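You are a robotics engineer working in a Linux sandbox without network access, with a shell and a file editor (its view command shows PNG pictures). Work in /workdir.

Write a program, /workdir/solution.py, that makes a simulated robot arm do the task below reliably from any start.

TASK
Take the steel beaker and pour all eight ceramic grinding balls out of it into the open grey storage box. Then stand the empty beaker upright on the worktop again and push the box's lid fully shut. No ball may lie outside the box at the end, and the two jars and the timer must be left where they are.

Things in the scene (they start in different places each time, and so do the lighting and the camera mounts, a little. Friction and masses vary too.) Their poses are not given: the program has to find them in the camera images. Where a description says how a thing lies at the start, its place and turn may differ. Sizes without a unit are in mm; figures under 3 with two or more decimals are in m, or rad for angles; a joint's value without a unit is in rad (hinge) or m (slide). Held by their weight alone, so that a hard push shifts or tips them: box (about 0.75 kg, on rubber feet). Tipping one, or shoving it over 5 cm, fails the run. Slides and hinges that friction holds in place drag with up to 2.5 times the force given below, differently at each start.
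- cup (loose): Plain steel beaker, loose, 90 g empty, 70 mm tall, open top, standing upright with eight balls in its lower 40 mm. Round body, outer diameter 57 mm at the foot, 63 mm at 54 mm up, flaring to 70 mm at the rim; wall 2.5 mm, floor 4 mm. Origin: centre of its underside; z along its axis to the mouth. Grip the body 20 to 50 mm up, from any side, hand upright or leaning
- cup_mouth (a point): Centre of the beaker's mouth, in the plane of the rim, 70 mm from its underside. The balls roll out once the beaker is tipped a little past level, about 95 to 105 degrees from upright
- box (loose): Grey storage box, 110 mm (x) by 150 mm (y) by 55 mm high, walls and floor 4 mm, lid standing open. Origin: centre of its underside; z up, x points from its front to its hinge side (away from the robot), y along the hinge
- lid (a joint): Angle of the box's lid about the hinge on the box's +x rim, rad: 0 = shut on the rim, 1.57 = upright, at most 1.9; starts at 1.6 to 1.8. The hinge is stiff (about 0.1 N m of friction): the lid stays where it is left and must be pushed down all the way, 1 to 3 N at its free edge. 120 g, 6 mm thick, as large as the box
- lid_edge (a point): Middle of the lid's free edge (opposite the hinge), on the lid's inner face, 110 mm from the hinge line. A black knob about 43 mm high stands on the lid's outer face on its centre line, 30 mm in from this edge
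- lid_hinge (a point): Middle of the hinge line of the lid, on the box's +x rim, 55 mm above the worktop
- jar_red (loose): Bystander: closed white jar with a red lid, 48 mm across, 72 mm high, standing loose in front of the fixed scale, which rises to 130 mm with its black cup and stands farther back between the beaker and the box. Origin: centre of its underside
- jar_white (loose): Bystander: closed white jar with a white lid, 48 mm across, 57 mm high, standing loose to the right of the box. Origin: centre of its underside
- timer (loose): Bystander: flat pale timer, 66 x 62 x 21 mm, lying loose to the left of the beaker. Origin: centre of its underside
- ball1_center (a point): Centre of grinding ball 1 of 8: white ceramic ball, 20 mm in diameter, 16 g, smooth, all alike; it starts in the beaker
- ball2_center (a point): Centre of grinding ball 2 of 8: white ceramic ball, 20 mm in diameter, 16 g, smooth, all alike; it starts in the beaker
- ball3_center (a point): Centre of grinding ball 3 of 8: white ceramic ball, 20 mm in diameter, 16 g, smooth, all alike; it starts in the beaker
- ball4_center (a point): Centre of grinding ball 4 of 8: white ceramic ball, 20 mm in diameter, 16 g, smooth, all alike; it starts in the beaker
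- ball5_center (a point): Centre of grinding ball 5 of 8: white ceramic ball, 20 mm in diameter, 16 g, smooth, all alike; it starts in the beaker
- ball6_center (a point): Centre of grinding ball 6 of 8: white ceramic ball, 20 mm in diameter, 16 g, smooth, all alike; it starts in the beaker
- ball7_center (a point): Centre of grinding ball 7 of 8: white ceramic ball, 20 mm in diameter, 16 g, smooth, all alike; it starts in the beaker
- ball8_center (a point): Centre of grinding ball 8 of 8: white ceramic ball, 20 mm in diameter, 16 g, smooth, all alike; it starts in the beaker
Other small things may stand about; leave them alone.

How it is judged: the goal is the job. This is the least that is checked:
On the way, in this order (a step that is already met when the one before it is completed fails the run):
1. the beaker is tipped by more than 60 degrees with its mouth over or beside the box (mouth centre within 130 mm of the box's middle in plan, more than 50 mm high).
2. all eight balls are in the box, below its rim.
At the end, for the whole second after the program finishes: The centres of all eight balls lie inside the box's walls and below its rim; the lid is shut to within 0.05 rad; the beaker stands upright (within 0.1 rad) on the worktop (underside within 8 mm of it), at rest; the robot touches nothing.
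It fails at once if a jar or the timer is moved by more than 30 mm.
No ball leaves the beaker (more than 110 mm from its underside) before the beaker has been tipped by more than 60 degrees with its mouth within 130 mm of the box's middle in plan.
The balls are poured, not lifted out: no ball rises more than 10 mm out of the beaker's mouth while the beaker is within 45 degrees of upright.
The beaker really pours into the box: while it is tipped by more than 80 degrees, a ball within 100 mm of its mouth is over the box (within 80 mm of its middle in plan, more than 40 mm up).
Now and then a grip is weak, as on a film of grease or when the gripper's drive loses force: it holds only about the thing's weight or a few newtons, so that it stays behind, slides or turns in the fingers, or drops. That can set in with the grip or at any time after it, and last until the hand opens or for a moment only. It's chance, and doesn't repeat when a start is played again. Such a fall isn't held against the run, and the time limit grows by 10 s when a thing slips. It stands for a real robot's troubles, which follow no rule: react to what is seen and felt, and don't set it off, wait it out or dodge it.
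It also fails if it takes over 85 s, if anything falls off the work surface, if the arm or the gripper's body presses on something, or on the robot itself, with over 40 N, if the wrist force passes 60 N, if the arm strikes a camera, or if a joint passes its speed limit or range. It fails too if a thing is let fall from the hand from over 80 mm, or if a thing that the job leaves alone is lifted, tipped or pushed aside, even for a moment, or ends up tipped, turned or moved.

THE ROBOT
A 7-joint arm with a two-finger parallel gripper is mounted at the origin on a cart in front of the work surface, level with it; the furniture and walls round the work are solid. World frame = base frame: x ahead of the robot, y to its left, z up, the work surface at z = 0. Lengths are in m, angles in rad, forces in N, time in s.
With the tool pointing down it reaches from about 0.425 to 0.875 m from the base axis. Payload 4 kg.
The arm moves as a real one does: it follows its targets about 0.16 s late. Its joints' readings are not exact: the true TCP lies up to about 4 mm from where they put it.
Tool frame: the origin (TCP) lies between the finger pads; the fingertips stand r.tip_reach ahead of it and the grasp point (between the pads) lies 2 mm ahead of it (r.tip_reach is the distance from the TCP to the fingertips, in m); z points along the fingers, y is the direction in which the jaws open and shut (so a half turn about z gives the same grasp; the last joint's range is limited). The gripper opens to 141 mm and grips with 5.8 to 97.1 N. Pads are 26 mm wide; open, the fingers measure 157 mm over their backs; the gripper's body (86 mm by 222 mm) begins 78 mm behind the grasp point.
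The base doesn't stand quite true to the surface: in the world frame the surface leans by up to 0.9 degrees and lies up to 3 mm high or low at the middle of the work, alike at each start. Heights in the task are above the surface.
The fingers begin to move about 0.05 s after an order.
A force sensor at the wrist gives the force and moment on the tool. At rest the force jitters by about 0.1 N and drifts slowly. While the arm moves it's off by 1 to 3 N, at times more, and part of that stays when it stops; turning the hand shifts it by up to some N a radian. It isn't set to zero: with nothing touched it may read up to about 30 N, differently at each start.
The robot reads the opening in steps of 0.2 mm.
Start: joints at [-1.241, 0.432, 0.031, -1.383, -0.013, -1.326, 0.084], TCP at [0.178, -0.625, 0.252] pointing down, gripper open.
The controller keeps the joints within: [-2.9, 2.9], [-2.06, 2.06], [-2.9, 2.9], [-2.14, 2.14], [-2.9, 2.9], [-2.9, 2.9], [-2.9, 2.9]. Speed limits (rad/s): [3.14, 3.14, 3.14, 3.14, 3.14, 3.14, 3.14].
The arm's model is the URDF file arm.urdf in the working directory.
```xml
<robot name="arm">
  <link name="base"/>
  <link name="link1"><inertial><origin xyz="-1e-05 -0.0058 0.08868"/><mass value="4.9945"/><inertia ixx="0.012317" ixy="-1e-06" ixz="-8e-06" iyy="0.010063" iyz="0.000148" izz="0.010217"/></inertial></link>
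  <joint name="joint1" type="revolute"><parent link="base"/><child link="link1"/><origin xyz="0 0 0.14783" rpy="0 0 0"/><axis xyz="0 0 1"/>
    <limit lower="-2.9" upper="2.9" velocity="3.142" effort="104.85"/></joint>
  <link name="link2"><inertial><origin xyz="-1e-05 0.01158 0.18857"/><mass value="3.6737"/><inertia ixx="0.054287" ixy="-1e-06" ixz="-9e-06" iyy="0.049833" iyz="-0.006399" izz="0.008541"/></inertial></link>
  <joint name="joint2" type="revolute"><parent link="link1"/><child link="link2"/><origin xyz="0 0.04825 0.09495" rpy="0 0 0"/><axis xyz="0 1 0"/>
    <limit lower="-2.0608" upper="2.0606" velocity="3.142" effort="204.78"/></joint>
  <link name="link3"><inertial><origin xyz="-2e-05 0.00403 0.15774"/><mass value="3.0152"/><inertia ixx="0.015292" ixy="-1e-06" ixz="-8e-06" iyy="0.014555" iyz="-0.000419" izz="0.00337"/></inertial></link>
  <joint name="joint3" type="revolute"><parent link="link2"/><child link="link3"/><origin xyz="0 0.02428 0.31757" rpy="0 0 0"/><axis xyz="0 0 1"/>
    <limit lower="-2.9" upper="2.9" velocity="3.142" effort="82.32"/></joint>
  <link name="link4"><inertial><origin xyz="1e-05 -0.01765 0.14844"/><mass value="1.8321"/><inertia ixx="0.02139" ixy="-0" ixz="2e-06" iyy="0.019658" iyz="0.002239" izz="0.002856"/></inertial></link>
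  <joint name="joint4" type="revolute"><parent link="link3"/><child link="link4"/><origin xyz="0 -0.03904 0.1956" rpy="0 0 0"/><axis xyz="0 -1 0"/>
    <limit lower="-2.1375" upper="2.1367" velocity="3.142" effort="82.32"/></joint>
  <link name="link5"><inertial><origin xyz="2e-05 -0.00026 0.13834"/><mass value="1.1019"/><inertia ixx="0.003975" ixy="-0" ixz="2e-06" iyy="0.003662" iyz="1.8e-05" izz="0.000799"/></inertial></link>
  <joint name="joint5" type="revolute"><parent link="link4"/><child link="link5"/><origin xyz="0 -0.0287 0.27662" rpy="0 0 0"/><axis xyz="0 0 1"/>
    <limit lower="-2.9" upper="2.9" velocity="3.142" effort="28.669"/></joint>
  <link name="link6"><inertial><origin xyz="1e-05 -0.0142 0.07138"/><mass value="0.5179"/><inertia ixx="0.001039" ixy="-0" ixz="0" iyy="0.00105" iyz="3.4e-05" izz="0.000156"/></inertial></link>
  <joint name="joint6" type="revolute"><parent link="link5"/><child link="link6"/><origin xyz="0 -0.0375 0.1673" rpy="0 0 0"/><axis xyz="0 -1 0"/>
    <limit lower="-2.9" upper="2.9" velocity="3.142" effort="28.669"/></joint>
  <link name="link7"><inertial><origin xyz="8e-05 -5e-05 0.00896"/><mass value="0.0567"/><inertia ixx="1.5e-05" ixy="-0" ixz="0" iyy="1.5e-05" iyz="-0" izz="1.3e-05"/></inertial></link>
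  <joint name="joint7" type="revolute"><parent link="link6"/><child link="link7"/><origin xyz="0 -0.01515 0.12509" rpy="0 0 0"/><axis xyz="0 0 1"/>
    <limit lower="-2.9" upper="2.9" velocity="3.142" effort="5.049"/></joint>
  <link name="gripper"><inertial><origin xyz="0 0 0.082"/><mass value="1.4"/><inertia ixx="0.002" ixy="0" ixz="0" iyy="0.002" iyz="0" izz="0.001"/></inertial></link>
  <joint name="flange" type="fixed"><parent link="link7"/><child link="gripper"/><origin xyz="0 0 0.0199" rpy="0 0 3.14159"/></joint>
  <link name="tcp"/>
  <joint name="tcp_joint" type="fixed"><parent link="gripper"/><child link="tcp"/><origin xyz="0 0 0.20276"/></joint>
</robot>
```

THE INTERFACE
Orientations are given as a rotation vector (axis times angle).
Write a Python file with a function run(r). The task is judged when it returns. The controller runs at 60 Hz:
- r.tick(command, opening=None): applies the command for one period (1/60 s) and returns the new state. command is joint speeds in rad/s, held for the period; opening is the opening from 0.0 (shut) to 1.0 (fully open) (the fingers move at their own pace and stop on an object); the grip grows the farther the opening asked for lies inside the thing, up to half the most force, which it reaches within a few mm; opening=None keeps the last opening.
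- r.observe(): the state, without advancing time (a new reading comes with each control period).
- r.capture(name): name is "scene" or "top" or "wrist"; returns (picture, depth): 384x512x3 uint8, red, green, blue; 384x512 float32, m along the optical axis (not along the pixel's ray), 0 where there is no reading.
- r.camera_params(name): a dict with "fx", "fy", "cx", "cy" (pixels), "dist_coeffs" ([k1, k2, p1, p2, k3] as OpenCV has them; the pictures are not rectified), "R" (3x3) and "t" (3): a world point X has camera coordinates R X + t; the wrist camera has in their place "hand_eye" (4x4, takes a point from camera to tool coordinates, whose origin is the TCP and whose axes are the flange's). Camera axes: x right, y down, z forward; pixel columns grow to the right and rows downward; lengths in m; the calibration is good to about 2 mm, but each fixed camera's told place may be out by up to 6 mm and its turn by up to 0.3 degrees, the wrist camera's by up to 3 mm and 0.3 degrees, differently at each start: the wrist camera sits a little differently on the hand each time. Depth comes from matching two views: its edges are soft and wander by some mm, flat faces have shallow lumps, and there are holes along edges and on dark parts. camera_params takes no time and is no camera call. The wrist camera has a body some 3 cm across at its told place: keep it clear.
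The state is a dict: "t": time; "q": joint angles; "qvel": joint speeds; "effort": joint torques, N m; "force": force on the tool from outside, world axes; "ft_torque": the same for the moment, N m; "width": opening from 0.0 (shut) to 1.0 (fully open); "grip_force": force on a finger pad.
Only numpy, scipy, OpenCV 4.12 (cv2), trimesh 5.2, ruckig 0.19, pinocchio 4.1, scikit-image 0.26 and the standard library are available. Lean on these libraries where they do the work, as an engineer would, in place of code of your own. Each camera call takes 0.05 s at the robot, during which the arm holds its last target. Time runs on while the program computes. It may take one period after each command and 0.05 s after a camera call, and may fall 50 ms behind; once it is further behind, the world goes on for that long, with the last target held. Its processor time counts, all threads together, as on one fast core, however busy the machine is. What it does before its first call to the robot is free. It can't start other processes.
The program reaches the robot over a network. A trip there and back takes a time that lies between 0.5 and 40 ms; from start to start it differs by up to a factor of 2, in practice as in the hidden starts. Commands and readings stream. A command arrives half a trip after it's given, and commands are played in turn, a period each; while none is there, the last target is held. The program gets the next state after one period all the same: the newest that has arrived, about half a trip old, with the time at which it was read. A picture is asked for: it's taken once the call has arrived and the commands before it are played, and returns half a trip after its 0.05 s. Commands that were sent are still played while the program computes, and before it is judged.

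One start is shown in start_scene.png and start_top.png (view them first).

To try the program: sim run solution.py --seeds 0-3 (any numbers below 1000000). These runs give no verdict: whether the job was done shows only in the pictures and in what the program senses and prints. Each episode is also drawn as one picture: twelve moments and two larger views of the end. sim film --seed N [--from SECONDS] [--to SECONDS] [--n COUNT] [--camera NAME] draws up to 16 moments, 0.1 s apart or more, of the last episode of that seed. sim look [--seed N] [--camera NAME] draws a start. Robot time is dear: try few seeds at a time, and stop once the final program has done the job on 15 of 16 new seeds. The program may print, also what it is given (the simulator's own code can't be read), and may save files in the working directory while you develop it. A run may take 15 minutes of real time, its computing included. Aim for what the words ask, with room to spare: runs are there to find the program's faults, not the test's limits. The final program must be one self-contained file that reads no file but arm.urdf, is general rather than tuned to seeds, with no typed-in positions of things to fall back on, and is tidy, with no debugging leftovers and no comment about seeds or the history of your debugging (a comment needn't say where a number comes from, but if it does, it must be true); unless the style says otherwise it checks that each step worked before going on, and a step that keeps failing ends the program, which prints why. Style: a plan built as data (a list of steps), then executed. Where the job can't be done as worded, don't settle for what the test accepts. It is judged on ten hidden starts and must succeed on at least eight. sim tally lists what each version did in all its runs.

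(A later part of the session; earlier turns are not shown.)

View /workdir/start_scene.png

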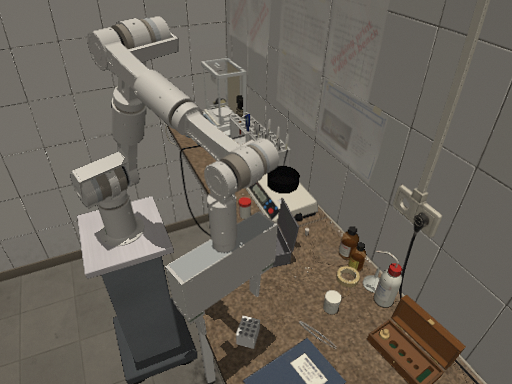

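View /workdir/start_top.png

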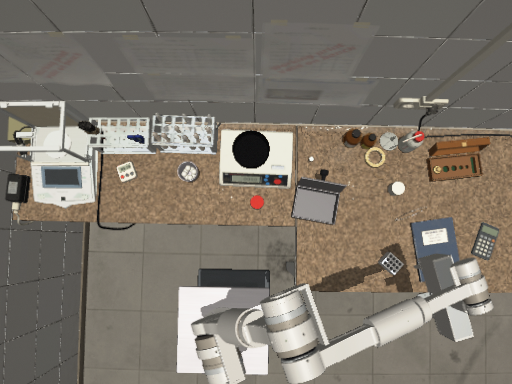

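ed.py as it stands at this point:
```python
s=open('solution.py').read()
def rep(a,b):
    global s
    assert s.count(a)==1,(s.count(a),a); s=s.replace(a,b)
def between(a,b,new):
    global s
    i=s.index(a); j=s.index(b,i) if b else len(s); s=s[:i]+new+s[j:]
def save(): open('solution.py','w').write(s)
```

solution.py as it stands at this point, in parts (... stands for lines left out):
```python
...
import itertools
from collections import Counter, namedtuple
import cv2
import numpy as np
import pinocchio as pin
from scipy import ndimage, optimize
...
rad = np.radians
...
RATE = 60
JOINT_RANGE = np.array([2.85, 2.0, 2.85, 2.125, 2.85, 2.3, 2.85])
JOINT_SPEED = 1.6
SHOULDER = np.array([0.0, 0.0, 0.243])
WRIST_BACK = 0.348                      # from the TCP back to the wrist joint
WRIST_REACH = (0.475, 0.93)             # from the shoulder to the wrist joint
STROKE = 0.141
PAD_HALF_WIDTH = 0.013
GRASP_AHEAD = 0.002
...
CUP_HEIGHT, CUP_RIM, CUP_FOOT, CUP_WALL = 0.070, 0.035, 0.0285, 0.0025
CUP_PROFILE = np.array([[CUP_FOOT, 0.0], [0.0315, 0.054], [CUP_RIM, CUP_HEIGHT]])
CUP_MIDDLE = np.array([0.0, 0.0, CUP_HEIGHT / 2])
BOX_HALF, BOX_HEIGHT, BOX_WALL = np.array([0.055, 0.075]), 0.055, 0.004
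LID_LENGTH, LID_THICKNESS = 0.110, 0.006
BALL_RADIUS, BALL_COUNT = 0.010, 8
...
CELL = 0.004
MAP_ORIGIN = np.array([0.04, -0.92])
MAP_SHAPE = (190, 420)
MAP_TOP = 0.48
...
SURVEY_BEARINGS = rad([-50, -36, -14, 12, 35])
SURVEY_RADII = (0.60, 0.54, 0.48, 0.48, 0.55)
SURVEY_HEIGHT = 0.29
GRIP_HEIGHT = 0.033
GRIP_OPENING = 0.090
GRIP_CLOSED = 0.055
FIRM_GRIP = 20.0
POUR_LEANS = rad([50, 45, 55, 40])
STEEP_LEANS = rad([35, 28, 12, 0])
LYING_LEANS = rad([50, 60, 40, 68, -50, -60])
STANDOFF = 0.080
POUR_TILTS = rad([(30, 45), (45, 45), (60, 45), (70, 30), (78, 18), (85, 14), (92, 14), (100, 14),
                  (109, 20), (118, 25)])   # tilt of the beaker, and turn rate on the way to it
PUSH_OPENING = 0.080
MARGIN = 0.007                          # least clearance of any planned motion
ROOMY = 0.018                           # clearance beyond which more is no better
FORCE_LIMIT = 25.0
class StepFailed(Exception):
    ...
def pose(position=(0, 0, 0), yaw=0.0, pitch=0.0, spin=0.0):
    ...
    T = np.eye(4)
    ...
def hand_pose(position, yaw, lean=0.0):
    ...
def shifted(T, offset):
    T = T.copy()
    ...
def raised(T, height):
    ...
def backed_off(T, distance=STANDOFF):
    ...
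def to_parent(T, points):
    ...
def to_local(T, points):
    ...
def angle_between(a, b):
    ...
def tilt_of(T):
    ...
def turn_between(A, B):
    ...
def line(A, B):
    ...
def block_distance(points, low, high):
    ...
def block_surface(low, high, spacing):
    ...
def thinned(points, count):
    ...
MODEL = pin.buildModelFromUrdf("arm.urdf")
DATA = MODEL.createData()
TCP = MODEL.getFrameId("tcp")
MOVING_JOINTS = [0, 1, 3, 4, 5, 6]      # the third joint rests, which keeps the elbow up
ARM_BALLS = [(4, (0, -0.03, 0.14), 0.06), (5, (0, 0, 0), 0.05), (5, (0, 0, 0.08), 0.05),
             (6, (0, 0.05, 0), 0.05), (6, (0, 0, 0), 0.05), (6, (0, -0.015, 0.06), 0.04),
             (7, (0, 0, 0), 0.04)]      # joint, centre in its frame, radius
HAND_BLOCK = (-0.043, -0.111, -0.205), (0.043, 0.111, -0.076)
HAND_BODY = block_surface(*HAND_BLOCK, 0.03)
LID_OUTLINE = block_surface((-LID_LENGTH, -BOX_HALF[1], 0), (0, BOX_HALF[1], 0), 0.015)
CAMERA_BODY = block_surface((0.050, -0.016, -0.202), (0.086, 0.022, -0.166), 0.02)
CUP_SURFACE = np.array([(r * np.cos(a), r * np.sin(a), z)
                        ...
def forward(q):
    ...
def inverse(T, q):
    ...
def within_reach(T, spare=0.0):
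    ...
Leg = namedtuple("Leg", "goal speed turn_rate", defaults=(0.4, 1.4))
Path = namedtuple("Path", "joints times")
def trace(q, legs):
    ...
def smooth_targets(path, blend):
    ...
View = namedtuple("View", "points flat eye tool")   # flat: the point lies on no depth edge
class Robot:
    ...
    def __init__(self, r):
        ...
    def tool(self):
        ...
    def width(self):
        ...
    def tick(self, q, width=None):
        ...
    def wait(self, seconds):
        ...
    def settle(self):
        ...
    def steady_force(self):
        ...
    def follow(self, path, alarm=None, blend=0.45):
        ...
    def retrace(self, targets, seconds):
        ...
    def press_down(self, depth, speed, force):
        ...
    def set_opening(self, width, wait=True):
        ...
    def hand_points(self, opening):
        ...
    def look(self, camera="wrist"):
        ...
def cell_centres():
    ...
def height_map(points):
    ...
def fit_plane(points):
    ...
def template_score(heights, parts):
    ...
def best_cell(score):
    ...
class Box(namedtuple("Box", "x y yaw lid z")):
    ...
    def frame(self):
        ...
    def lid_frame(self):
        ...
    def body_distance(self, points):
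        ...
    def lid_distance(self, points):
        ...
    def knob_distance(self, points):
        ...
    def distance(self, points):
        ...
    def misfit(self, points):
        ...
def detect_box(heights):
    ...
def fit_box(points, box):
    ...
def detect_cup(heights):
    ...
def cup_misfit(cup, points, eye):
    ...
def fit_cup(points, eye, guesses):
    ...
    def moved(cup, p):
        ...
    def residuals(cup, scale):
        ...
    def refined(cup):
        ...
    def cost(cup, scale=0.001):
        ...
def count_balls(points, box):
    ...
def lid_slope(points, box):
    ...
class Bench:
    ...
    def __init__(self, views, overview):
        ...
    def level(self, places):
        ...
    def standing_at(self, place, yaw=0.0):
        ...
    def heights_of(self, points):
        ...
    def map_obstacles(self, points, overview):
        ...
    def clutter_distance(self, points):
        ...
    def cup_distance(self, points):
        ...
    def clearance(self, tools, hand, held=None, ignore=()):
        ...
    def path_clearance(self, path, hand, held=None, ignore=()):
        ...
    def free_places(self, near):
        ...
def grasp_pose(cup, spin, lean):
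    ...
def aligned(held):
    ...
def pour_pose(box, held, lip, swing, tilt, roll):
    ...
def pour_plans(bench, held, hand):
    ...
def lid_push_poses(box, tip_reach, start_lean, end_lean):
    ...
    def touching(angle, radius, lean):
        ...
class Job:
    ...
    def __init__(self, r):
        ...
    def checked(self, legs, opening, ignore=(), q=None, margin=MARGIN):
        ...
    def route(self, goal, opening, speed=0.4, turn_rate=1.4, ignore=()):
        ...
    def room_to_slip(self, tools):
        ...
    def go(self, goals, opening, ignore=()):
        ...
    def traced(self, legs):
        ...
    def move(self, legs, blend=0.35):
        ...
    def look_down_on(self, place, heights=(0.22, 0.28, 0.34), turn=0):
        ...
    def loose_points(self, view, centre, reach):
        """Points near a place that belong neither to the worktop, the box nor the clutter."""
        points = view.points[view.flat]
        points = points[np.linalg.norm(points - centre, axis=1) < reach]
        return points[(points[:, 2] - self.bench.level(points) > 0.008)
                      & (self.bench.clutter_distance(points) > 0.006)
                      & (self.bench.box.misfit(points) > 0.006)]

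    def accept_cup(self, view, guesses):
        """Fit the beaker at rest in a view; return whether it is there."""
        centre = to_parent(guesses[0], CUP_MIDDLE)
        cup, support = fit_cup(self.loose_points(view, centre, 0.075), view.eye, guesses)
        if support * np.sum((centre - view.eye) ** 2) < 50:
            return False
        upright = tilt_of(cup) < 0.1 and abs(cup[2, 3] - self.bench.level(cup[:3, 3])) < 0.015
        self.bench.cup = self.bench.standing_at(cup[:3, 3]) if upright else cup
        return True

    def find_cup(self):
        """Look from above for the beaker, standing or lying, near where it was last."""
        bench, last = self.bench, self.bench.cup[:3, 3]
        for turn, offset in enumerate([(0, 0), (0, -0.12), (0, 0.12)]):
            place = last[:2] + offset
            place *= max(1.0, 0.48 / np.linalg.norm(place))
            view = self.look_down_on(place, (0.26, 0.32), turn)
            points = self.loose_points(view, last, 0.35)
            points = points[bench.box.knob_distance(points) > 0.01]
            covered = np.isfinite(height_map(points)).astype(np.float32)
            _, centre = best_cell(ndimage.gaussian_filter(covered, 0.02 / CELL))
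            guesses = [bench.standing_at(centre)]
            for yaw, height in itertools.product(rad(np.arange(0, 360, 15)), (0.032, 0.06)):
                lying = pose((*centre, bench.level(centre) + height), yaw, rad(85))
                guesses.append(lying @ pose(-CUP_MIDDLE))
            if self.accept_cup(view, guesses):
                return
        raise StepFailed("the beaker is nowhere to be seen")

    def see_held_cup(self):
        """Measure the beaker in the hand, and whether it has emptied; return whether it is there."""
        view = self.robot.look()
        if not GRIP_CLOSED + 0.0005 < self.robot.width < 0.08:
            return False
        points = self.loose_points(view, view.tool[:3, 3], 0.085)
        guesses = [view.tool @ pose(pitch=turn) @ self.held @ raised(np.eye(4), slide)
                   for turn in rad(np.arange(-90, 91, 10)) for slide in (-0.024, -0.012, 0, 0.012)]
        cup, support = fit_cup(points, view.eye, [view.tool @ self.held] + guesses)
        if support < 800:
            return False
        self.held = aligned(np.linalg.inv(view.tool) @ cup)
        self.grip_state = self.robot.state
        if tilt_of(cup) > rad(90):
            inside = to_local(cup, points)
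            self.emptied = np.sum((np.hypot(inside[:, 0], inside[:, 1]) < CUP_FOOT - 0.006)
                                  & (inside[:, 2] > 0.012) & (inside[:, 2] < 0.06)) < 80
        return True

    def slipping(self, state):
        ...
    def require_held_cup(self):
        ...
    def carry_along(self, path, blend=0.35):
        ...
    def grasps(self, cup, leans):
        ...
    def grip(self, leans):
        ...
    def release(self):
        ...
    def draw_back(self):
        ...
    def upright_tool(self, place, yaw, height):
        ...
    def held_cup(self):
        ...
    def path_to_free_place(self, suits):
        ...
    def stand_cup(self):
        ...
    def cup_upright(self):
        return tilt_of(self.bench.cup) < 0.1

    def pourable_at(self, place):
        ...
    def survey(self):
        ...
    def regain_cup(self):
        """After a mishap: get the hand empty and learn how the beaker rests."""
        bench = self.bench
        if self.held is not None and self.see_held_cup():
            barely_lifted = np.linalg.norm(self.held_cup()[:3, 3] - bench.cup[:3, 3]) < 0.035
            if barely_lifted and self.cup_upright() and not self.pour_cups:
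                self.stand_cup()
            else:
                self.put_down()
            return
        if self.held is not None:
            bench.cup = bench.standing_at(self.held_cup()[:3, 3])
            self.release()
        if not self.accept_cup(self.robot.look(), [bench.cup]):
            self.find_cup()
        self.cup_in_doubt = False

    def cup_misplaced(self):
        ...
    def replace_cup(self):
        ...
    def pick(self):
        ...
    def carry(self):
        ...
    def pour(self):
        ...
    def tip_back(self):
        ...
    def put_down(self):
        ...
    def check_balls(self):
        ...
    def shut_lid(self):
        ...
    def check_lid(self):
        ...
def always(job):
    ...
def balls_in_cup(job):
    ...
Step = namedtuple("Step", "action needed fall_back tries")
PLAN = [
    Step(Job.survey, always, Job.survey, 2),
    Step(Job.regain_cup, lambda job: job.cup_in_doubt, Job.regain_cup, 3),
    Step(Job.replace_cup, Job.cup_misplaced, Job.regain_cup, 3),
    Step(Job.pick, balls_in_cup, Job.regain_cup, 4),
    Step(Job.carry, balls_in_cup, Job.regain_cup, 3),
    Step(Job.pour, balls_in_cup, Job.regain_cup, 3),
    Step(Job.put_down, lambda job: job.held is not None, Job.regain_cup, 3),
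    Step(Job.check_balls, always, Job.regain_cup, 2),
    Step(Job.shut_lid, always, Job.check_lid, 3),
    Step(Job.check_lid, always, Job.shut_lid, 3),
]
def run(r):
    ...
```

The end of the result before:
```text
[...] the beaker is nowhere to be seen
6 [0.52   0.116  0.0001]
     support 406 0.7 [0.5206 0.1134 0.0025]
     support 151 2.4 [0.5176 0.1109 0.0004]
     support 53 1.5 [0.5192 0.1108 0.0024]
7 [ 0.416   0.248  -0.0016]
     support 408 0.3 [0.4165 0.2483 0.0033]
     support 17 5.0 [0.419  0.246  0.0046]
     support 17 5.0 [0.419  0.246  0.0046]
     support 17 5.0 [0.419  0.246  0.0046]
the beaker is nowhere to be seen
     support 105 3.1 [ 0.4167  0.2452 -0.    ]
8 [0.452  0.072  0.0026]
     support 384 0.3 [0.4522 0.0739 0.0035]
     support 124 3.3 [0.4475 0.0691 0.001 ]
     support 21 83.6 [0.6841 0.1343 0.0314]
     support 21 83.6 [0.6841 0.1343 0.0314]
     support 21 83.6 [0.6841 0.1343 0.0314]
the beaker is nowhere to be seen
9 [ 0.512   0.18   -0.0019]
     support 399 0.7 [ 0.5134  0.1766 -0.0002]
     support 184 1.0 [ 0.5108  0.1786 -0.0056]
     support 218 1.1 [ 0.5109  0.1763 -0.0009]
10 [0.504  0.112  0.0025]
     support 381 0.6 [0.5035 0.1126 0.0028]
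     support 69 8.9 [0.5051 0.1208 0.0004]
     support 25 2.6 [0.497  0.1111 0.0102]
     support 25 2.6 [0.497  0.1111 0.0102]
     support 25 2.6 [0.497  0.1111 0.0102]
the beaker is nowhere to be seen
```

```bash
cd /workdir; export OPENBLAS_NUM_THREADS=1; python - <<'E'
from ed import *
rep('''    def accept_cup(self, view, guesses):
        """Fit the beaker at rest in a view; return whether it is there."""''','''    def accept_cup(self, view, guesses, upright_within=0.07):
        """Fit the beaker at rest in a view; return whether enough of it is seen."""''')
rep("** 2) < 50:","** 2) < 40:")
rep("upright = tilt_of(cup) < 0.1 and abs(cup[2, 3] - self.bench.level(cup[:3, 3])) < 0.015","upright = tilt_of(cup) < upright_within and cup[2, 3] - self.bench.level(centre) < 0.015")
rep("if self.accept_cup(view, guesses):","if self.accept_cup(view, guesses, upright_within=0.3):")
rep("return tilt_of(self.bench.cup) < 0.1","return tilt_of(self.bench.cup) < 1e-6")
rep("if tilt_of(cup) > rad(90):","if tilt_of(cup) > rad(80):")
rep('''            bench.cup = bench.standing_at(self.held_cup()[:3, 3])
''','''            self.emptied = self.emptied or tilt_of(self.held_cup()) > rad(95)
            bench.cup = bench.standing_at(self.held_cup()[:3, 3])
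''')
save()
E
sed -i '/^_wrap(.fit_cup/d' harness.py; cat solution.py harness.py > dev.py; sim run dev.py --seeds 2,8,9,10,12,13,14,15 | grep -v drawn
```

```text
seed 2: ran (58.71 s, 2.09 s of it while the program computed)
  peaks (forces smoothed over 0.04 s; joint_speed as a share of its limit): {'wrist_N': 11.46, 'joint_speed': 0.53}
  printed:
           fit_box ([0.3753, -0.4555, -0.3501, 1.7304, -0.0011], 0.9)
      7.7 s  survey: done
     10.3 s  pick: the arm cannot follow the motion
     10.3 s  regain_cup: done
           held True 14.7 [ 1.4  1.9 -5.8] 14.3 65.9 48.1 False
           held True 15.7 [ 1.3  2.  -5.5] 14.2 65.9 48.3 False
           held True 17.6 [ 1.2  2.  -5.5] 14.4 65.9 48.3 False
     21.5 s  replace_cup: done
           held True 25.1 [ 3.7  1.7 -1.4] 50.6 60.9 48.2 False
           held True 26.1 [ 4.   1.9 -1.3] 50.2 60.9 48.3 False
     26.1 s  pick: done
           held True 30.1 [ 4.4  1.8 -1.5] 50.1 60.9 48.3 False
     30.1 s  carry: done
           held True 32.2 [ 4.4  2.  -1.4] 49.8 60.9 48.3 False
           held True 36.9 [ 5.3  1.8 -1.6] 46.3 60.5 48.3 True
     36.9 s  pour: done
           held True 39.8 [ 5.3  2.1 -1.6] 46.4 60.5 48.3 True
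           held True 41.7 [ 5.1  1.8 -1.7] 46.6 60.5 48.3 True
     45.5 s  put_down: done
           fit_box ([0.3757, -0.4571, -0.3544, 1.7261, -0.0011], 0.87)
           count_balls 8
     48.6 s  check_balls: done
     56.1 s  shut_lid: done
     57.3 s  check_lid: done
    log 14
seed 8: ran (47.3 s, 1.69 s of it while the program computed)
  peaks (forces smoothed over 0.04 s; joint_speed as a share of its limit): {'wrist_N': 12.6, 'joint_speed': 0.53}
  printed:
           fit_box ([0.5041, -0.3721, 0.0349, 1.7946, -0.0029], 0.91)
      7.8 s  survey: done
           held True 12.4 [ 7.8  0.6 -2. ] 50.6 59.4 48.3 False
           held True 13.4 [ 7.8  0.8 -2.1] 50.8 59.4 48.3 False
     13.4 s  pick: done
           held True 17.5 [ 7.7  0.8 -1.8] 50.6 59.4 48.3 False
     17.5 s  carry: done
           held True 19.4 [ 7.7  0.8 -1.8] 50.7 59.4 48.3 False
           held True 24.3 [ 9.4  0.9 -2.5] 50.3 59.2 48.5 True
     24.3 s  pour: done
           held True 27.4 [ 9.   0.6 -2.4] 50.3 59.2 48.5 True
           held True 29.7 [ 9.1  0.5 -2.6] 50.3 59.2 48.5 True
     33.8 s  put_down: done
           fit_box ([0.5044, -0.3726, 0.0272, 1.7834, -0.0029], 0.89)
           count_balls 8
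     36.8 s  check_balls: done
     44.4 s  shut_lid: done
     45.9 s  check_lid: done
    log 13
seed 9: ran (46.8 s, 1.67 s of it while the program computed)
  peaks (forces smoothed over 0.04 s; joint_speed as a share of its limit): {'wrist_N': 12.0, 'joint_speed': 0.52}
  printed:
           fit_box ([0.53, -0.36, 0.031, 1.7647, -0.0], 0.92)
      7.7 s  survey: done
           held True 12.0 [ 6.6  2.8 -2.1] 50.1 60.9 48.4 False
           held True 13.0 [ 6.2  3.  -1.9] 50.4 60.9 48.5 False
     13.0 s  pick: done
           held True 17.0 [ 6.5  2.7 -2.1] 50.5 60.9 48.4 False
     17.0 s  carry: done
           held True 19.1 [ 6.6  2.9 -1.8] 49.7 60.9 48.4 False
           held True 23.8 [ 8.1  2.6 -2.1] 46.6 60.7 48.3 True
     23.8 s  pour: done
           held True 26.7 [ 7.2  2.7 -1.5] 46.4 60.7 48.4 True
           held True 29.2 [ 7.7  2.6 -1.8] 46.6 60.7 48.4 True
     33.2 s  put_down: done
           fit_box ([0.532, -0.3607, 0.0194, 1.7503, -0.0], 0.88)
           count_balls 8
     36.2 s  check_balls: done
     43.9 s  shut_lid: done
     45.4 s  check_lid: done
    log 12
seed 10: ran (47.02 s, 1.81 s of it while the program computed)
  peaks (forces smoothed over 0.04 s; joint_speed as a share of its limit): {'wrist_N': 11.22, 'joint_speed': 0.53}
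  printed:
           fit_box ([0.4753, -0.382, -0.3143, 1.7144, 0.0003], 0.88)
      7.7 s  survey: done
           held True 12.4 [ 4.9 -0.2  0.4] 50.8 60.3 48.0 False
           held True 13.4 [ 4.9 -0.4  0.4] 50.7 60.3 48.1 False
     13.4 s  pick: done
           held True 18.0 [ 5.2 -0.6  0.4] 50.5 60.3 48.1 False
     18.0 s  carry: done
           held True 20.0 [ 5.2 -0.6  0.4] 50.7 60.3 48.1 False
           held True 24.7 [ 6.7 -0.4 -0.1] 47.7 59.8 48.4 True
     24.7 s  pour: done
           held True 27.6 [ 6.3 -0.6  0.2] 47.6 59.8 48.4 True
           held True 29.9 [ 5.9 -0.4  0.3] 47.8 59.8 48.4 True
     34.0 s  put_down: done
           fit_box ([0.4747, -0.3817, -0.3174, 1.7103, 0.0003], 0.88)
           count_balls 8
     37.0 s  check_balls: done
     44.3 s  shut_lid: done
     45.6 s  check_lid: done
    log 11
seed 12: ran (46.65 s, 1.78 s of it while the program computed)
  peaks (forces smoothed over 0.04 s; joint_speed as a share of its limit): {'wrist_N': 13.34, 'joint_speed': 0.55}
  printed:
           fit_box ([0.4339, -0.3653, -0.3009, 1.6757, 0.0006], 0.89)
      7.8 s  survey: done
           held True 12.6 [ 6.6  1.4 -1.7] 50.3 60.0 48.1 False
           held True 13.7 [ 8.1  1.1 -2. ] 52.0 59.6 48.5 False
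     13.7 s  pick: done
           held True 17.7 [ 8.   1.1 -1.7] 51.8 59.6 48.5 False
     17.7 s  carry: done
           held True 19.7 [ 8.3  1.3 -1.7] 51.7 59.6 48.5 False
           held True 24.4 [ 9.5  1.3 -2.3] 50.3 59.6 48.5 True
     24.4 s  pour: done
           held True 27.4 [ 8.9  1.1 -1.9] 50.2 59.6 48.5 True
           held True 29.9 [ 9.1  1.2 -2.2] 50.2 59.6 48.5 True
     33.6 s  put_down: done
           fit_box ([0.4351, -0.3651, -0.3026, 1.6764, 0.0006], 0.86)
           count_balls 8
     36.5 s  check_balls: done
     44.0 s  shut_lid: done
     45.3 s  check_lid: done
    log 15
seed 13: ran (47.38 s, 1.64 s of it while the program computed)
  peaks (forces smoothed over 0.04 s; joint_speed as a share of its limit): {'wrist_N': 14.36, 'joint_speed': 0.55}
  printed:
           fit_box ([0.4199, -0.3108, -0.2498, 1.6276, 0.003], 0.87)
      7.7 s  survey: done
           held True 12.3 [ 5.8  3.1 -1.1] 50.4 60.3 48.1 False
           held True 13.3 [ 5.5  3.2 -0.9] 50.1 60.3 48.2 False
     13.3 s  pick: done
           held True 17.4 [ 5.8  3.5 -1.2] 50.1 60.3 48.2 False
     17.4 s  carry: done
           held True 19.2 [ 5.9  3.3 -1.1] 50.2 60.3 48.2 False
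           held True 23.7 [ 7.2  3.2 -1.4] 47.2 60.0 48.4 True
     23.7 s  pour: done
           held True 26.9 [ 7.1  3.  -1.4] 47.3 60.0 48.4 True
           held True 29.4 [ 6.6  3.  -1.1] 47.3 60.0 48.4 True
     33.6 s  put_down: done
           fit_box ([0.4217, -0.3116, -0.2621, 1.6249, 0.003], 0.84)
           count_balls 8
     36.8 s  check_balls: done
     44.3 s  shut_lid: done
     46.0 s  check_lid: done
    log 16
seed 14: ran (48.08 s, 1.72 s of it while the program computed)
  peaks (forces smoothed over 0.04 s; joint_speed as a share of its limit): {'wrist_N': 11.77, 'joint_speed': 0.52}
  printed:
           fit_box ([0.4353, -0.4737, 0.0765, 1.7371, 0.0005], 0.87)
      7.7 s  survey: done
           held True 12.4 [ 5.6  2.2 -0.2] 50.4 60.9 48.4 False
           held True 13.4 [5.2 2.5 0. ] 50.5 60.9 48.5 False
     13.4 s  pick: done
           held True 18.4 [5.3 2.2 0.1] 50.5 60.9 48.4 False
     18.4 s  carry: done
           held True 20.3 [5.6 2.1 0.3] 49.8 60.9 48.4 False
           held True 24.9 [ 7.   2.3 -0.1] 49.6 60.7 48.4 True
     24.9 s  pour: done
           held True 28.3 [6.5 2.1 0.2] 49.5 60.7 48.4 True
           held True 30.6 [6.5 2.2 0. ] 49.8 60.7 48.4 True
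     34.5 s  put_down: done
           fit_box ([0.4356, -0.4745, 0.0725, 1.7376, 0.0005], 0.88)
           count_balls 8
     37.4 s  check_balls: done
     45.2 s  shut_lid: done
     46.7 s  check_lid: done
    log 17
seed 15: ran (47.24 s, 1.81 s of it while the program computed)
  peaks (forces smoothed over 0.04 s; joint_speed as a share of its limit): {'wrist_N': 12.65, 'joint_speed': 0.55}
  printed:
           fit_box ([0.4194, -0.3838, -0.3776, 1.7236, 0.002], 0.91)
      7.7 s  survey: done
           held True 12.3 [ 6.2 -1.5  0.1] 51.0 60.9 48.4 False
           held True 13.2 [ 6.3 -1.1  0.2] 50.5 60.9 48.5 False
     13.2 s  pick: done
           held True 17.5 [ 6.4 -1.2 -0.1] 50.9 60.9 48.4 False
     17.5 s  carry: done
           held True 19.6 [ 6.7 -1.1 -0.1] 50.8 60.9 48.4 False
           held True 24.5 [ 7.5 -1.2  0.3] 49.2 60.7 48.4 True
     24.5 s  pour: done
           held True 27.5 [ 7.6 -1.5  0.2] 49.2 60.7 48.4 True
           held True 30.1 [ 7.4 -1.3  0.3] 49.4 60.7 48.4 True
     34.1 s  put_down: done
           fit_box ([0.4199, -0.3834, -0.372, 1.6592, 0.002], 0.84)
           count_balls 8
     37.3 s  check_balls: done
     44.6 s  shut_lid: done
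     45.9 s  check_lid: done
    log 18
8 run
```

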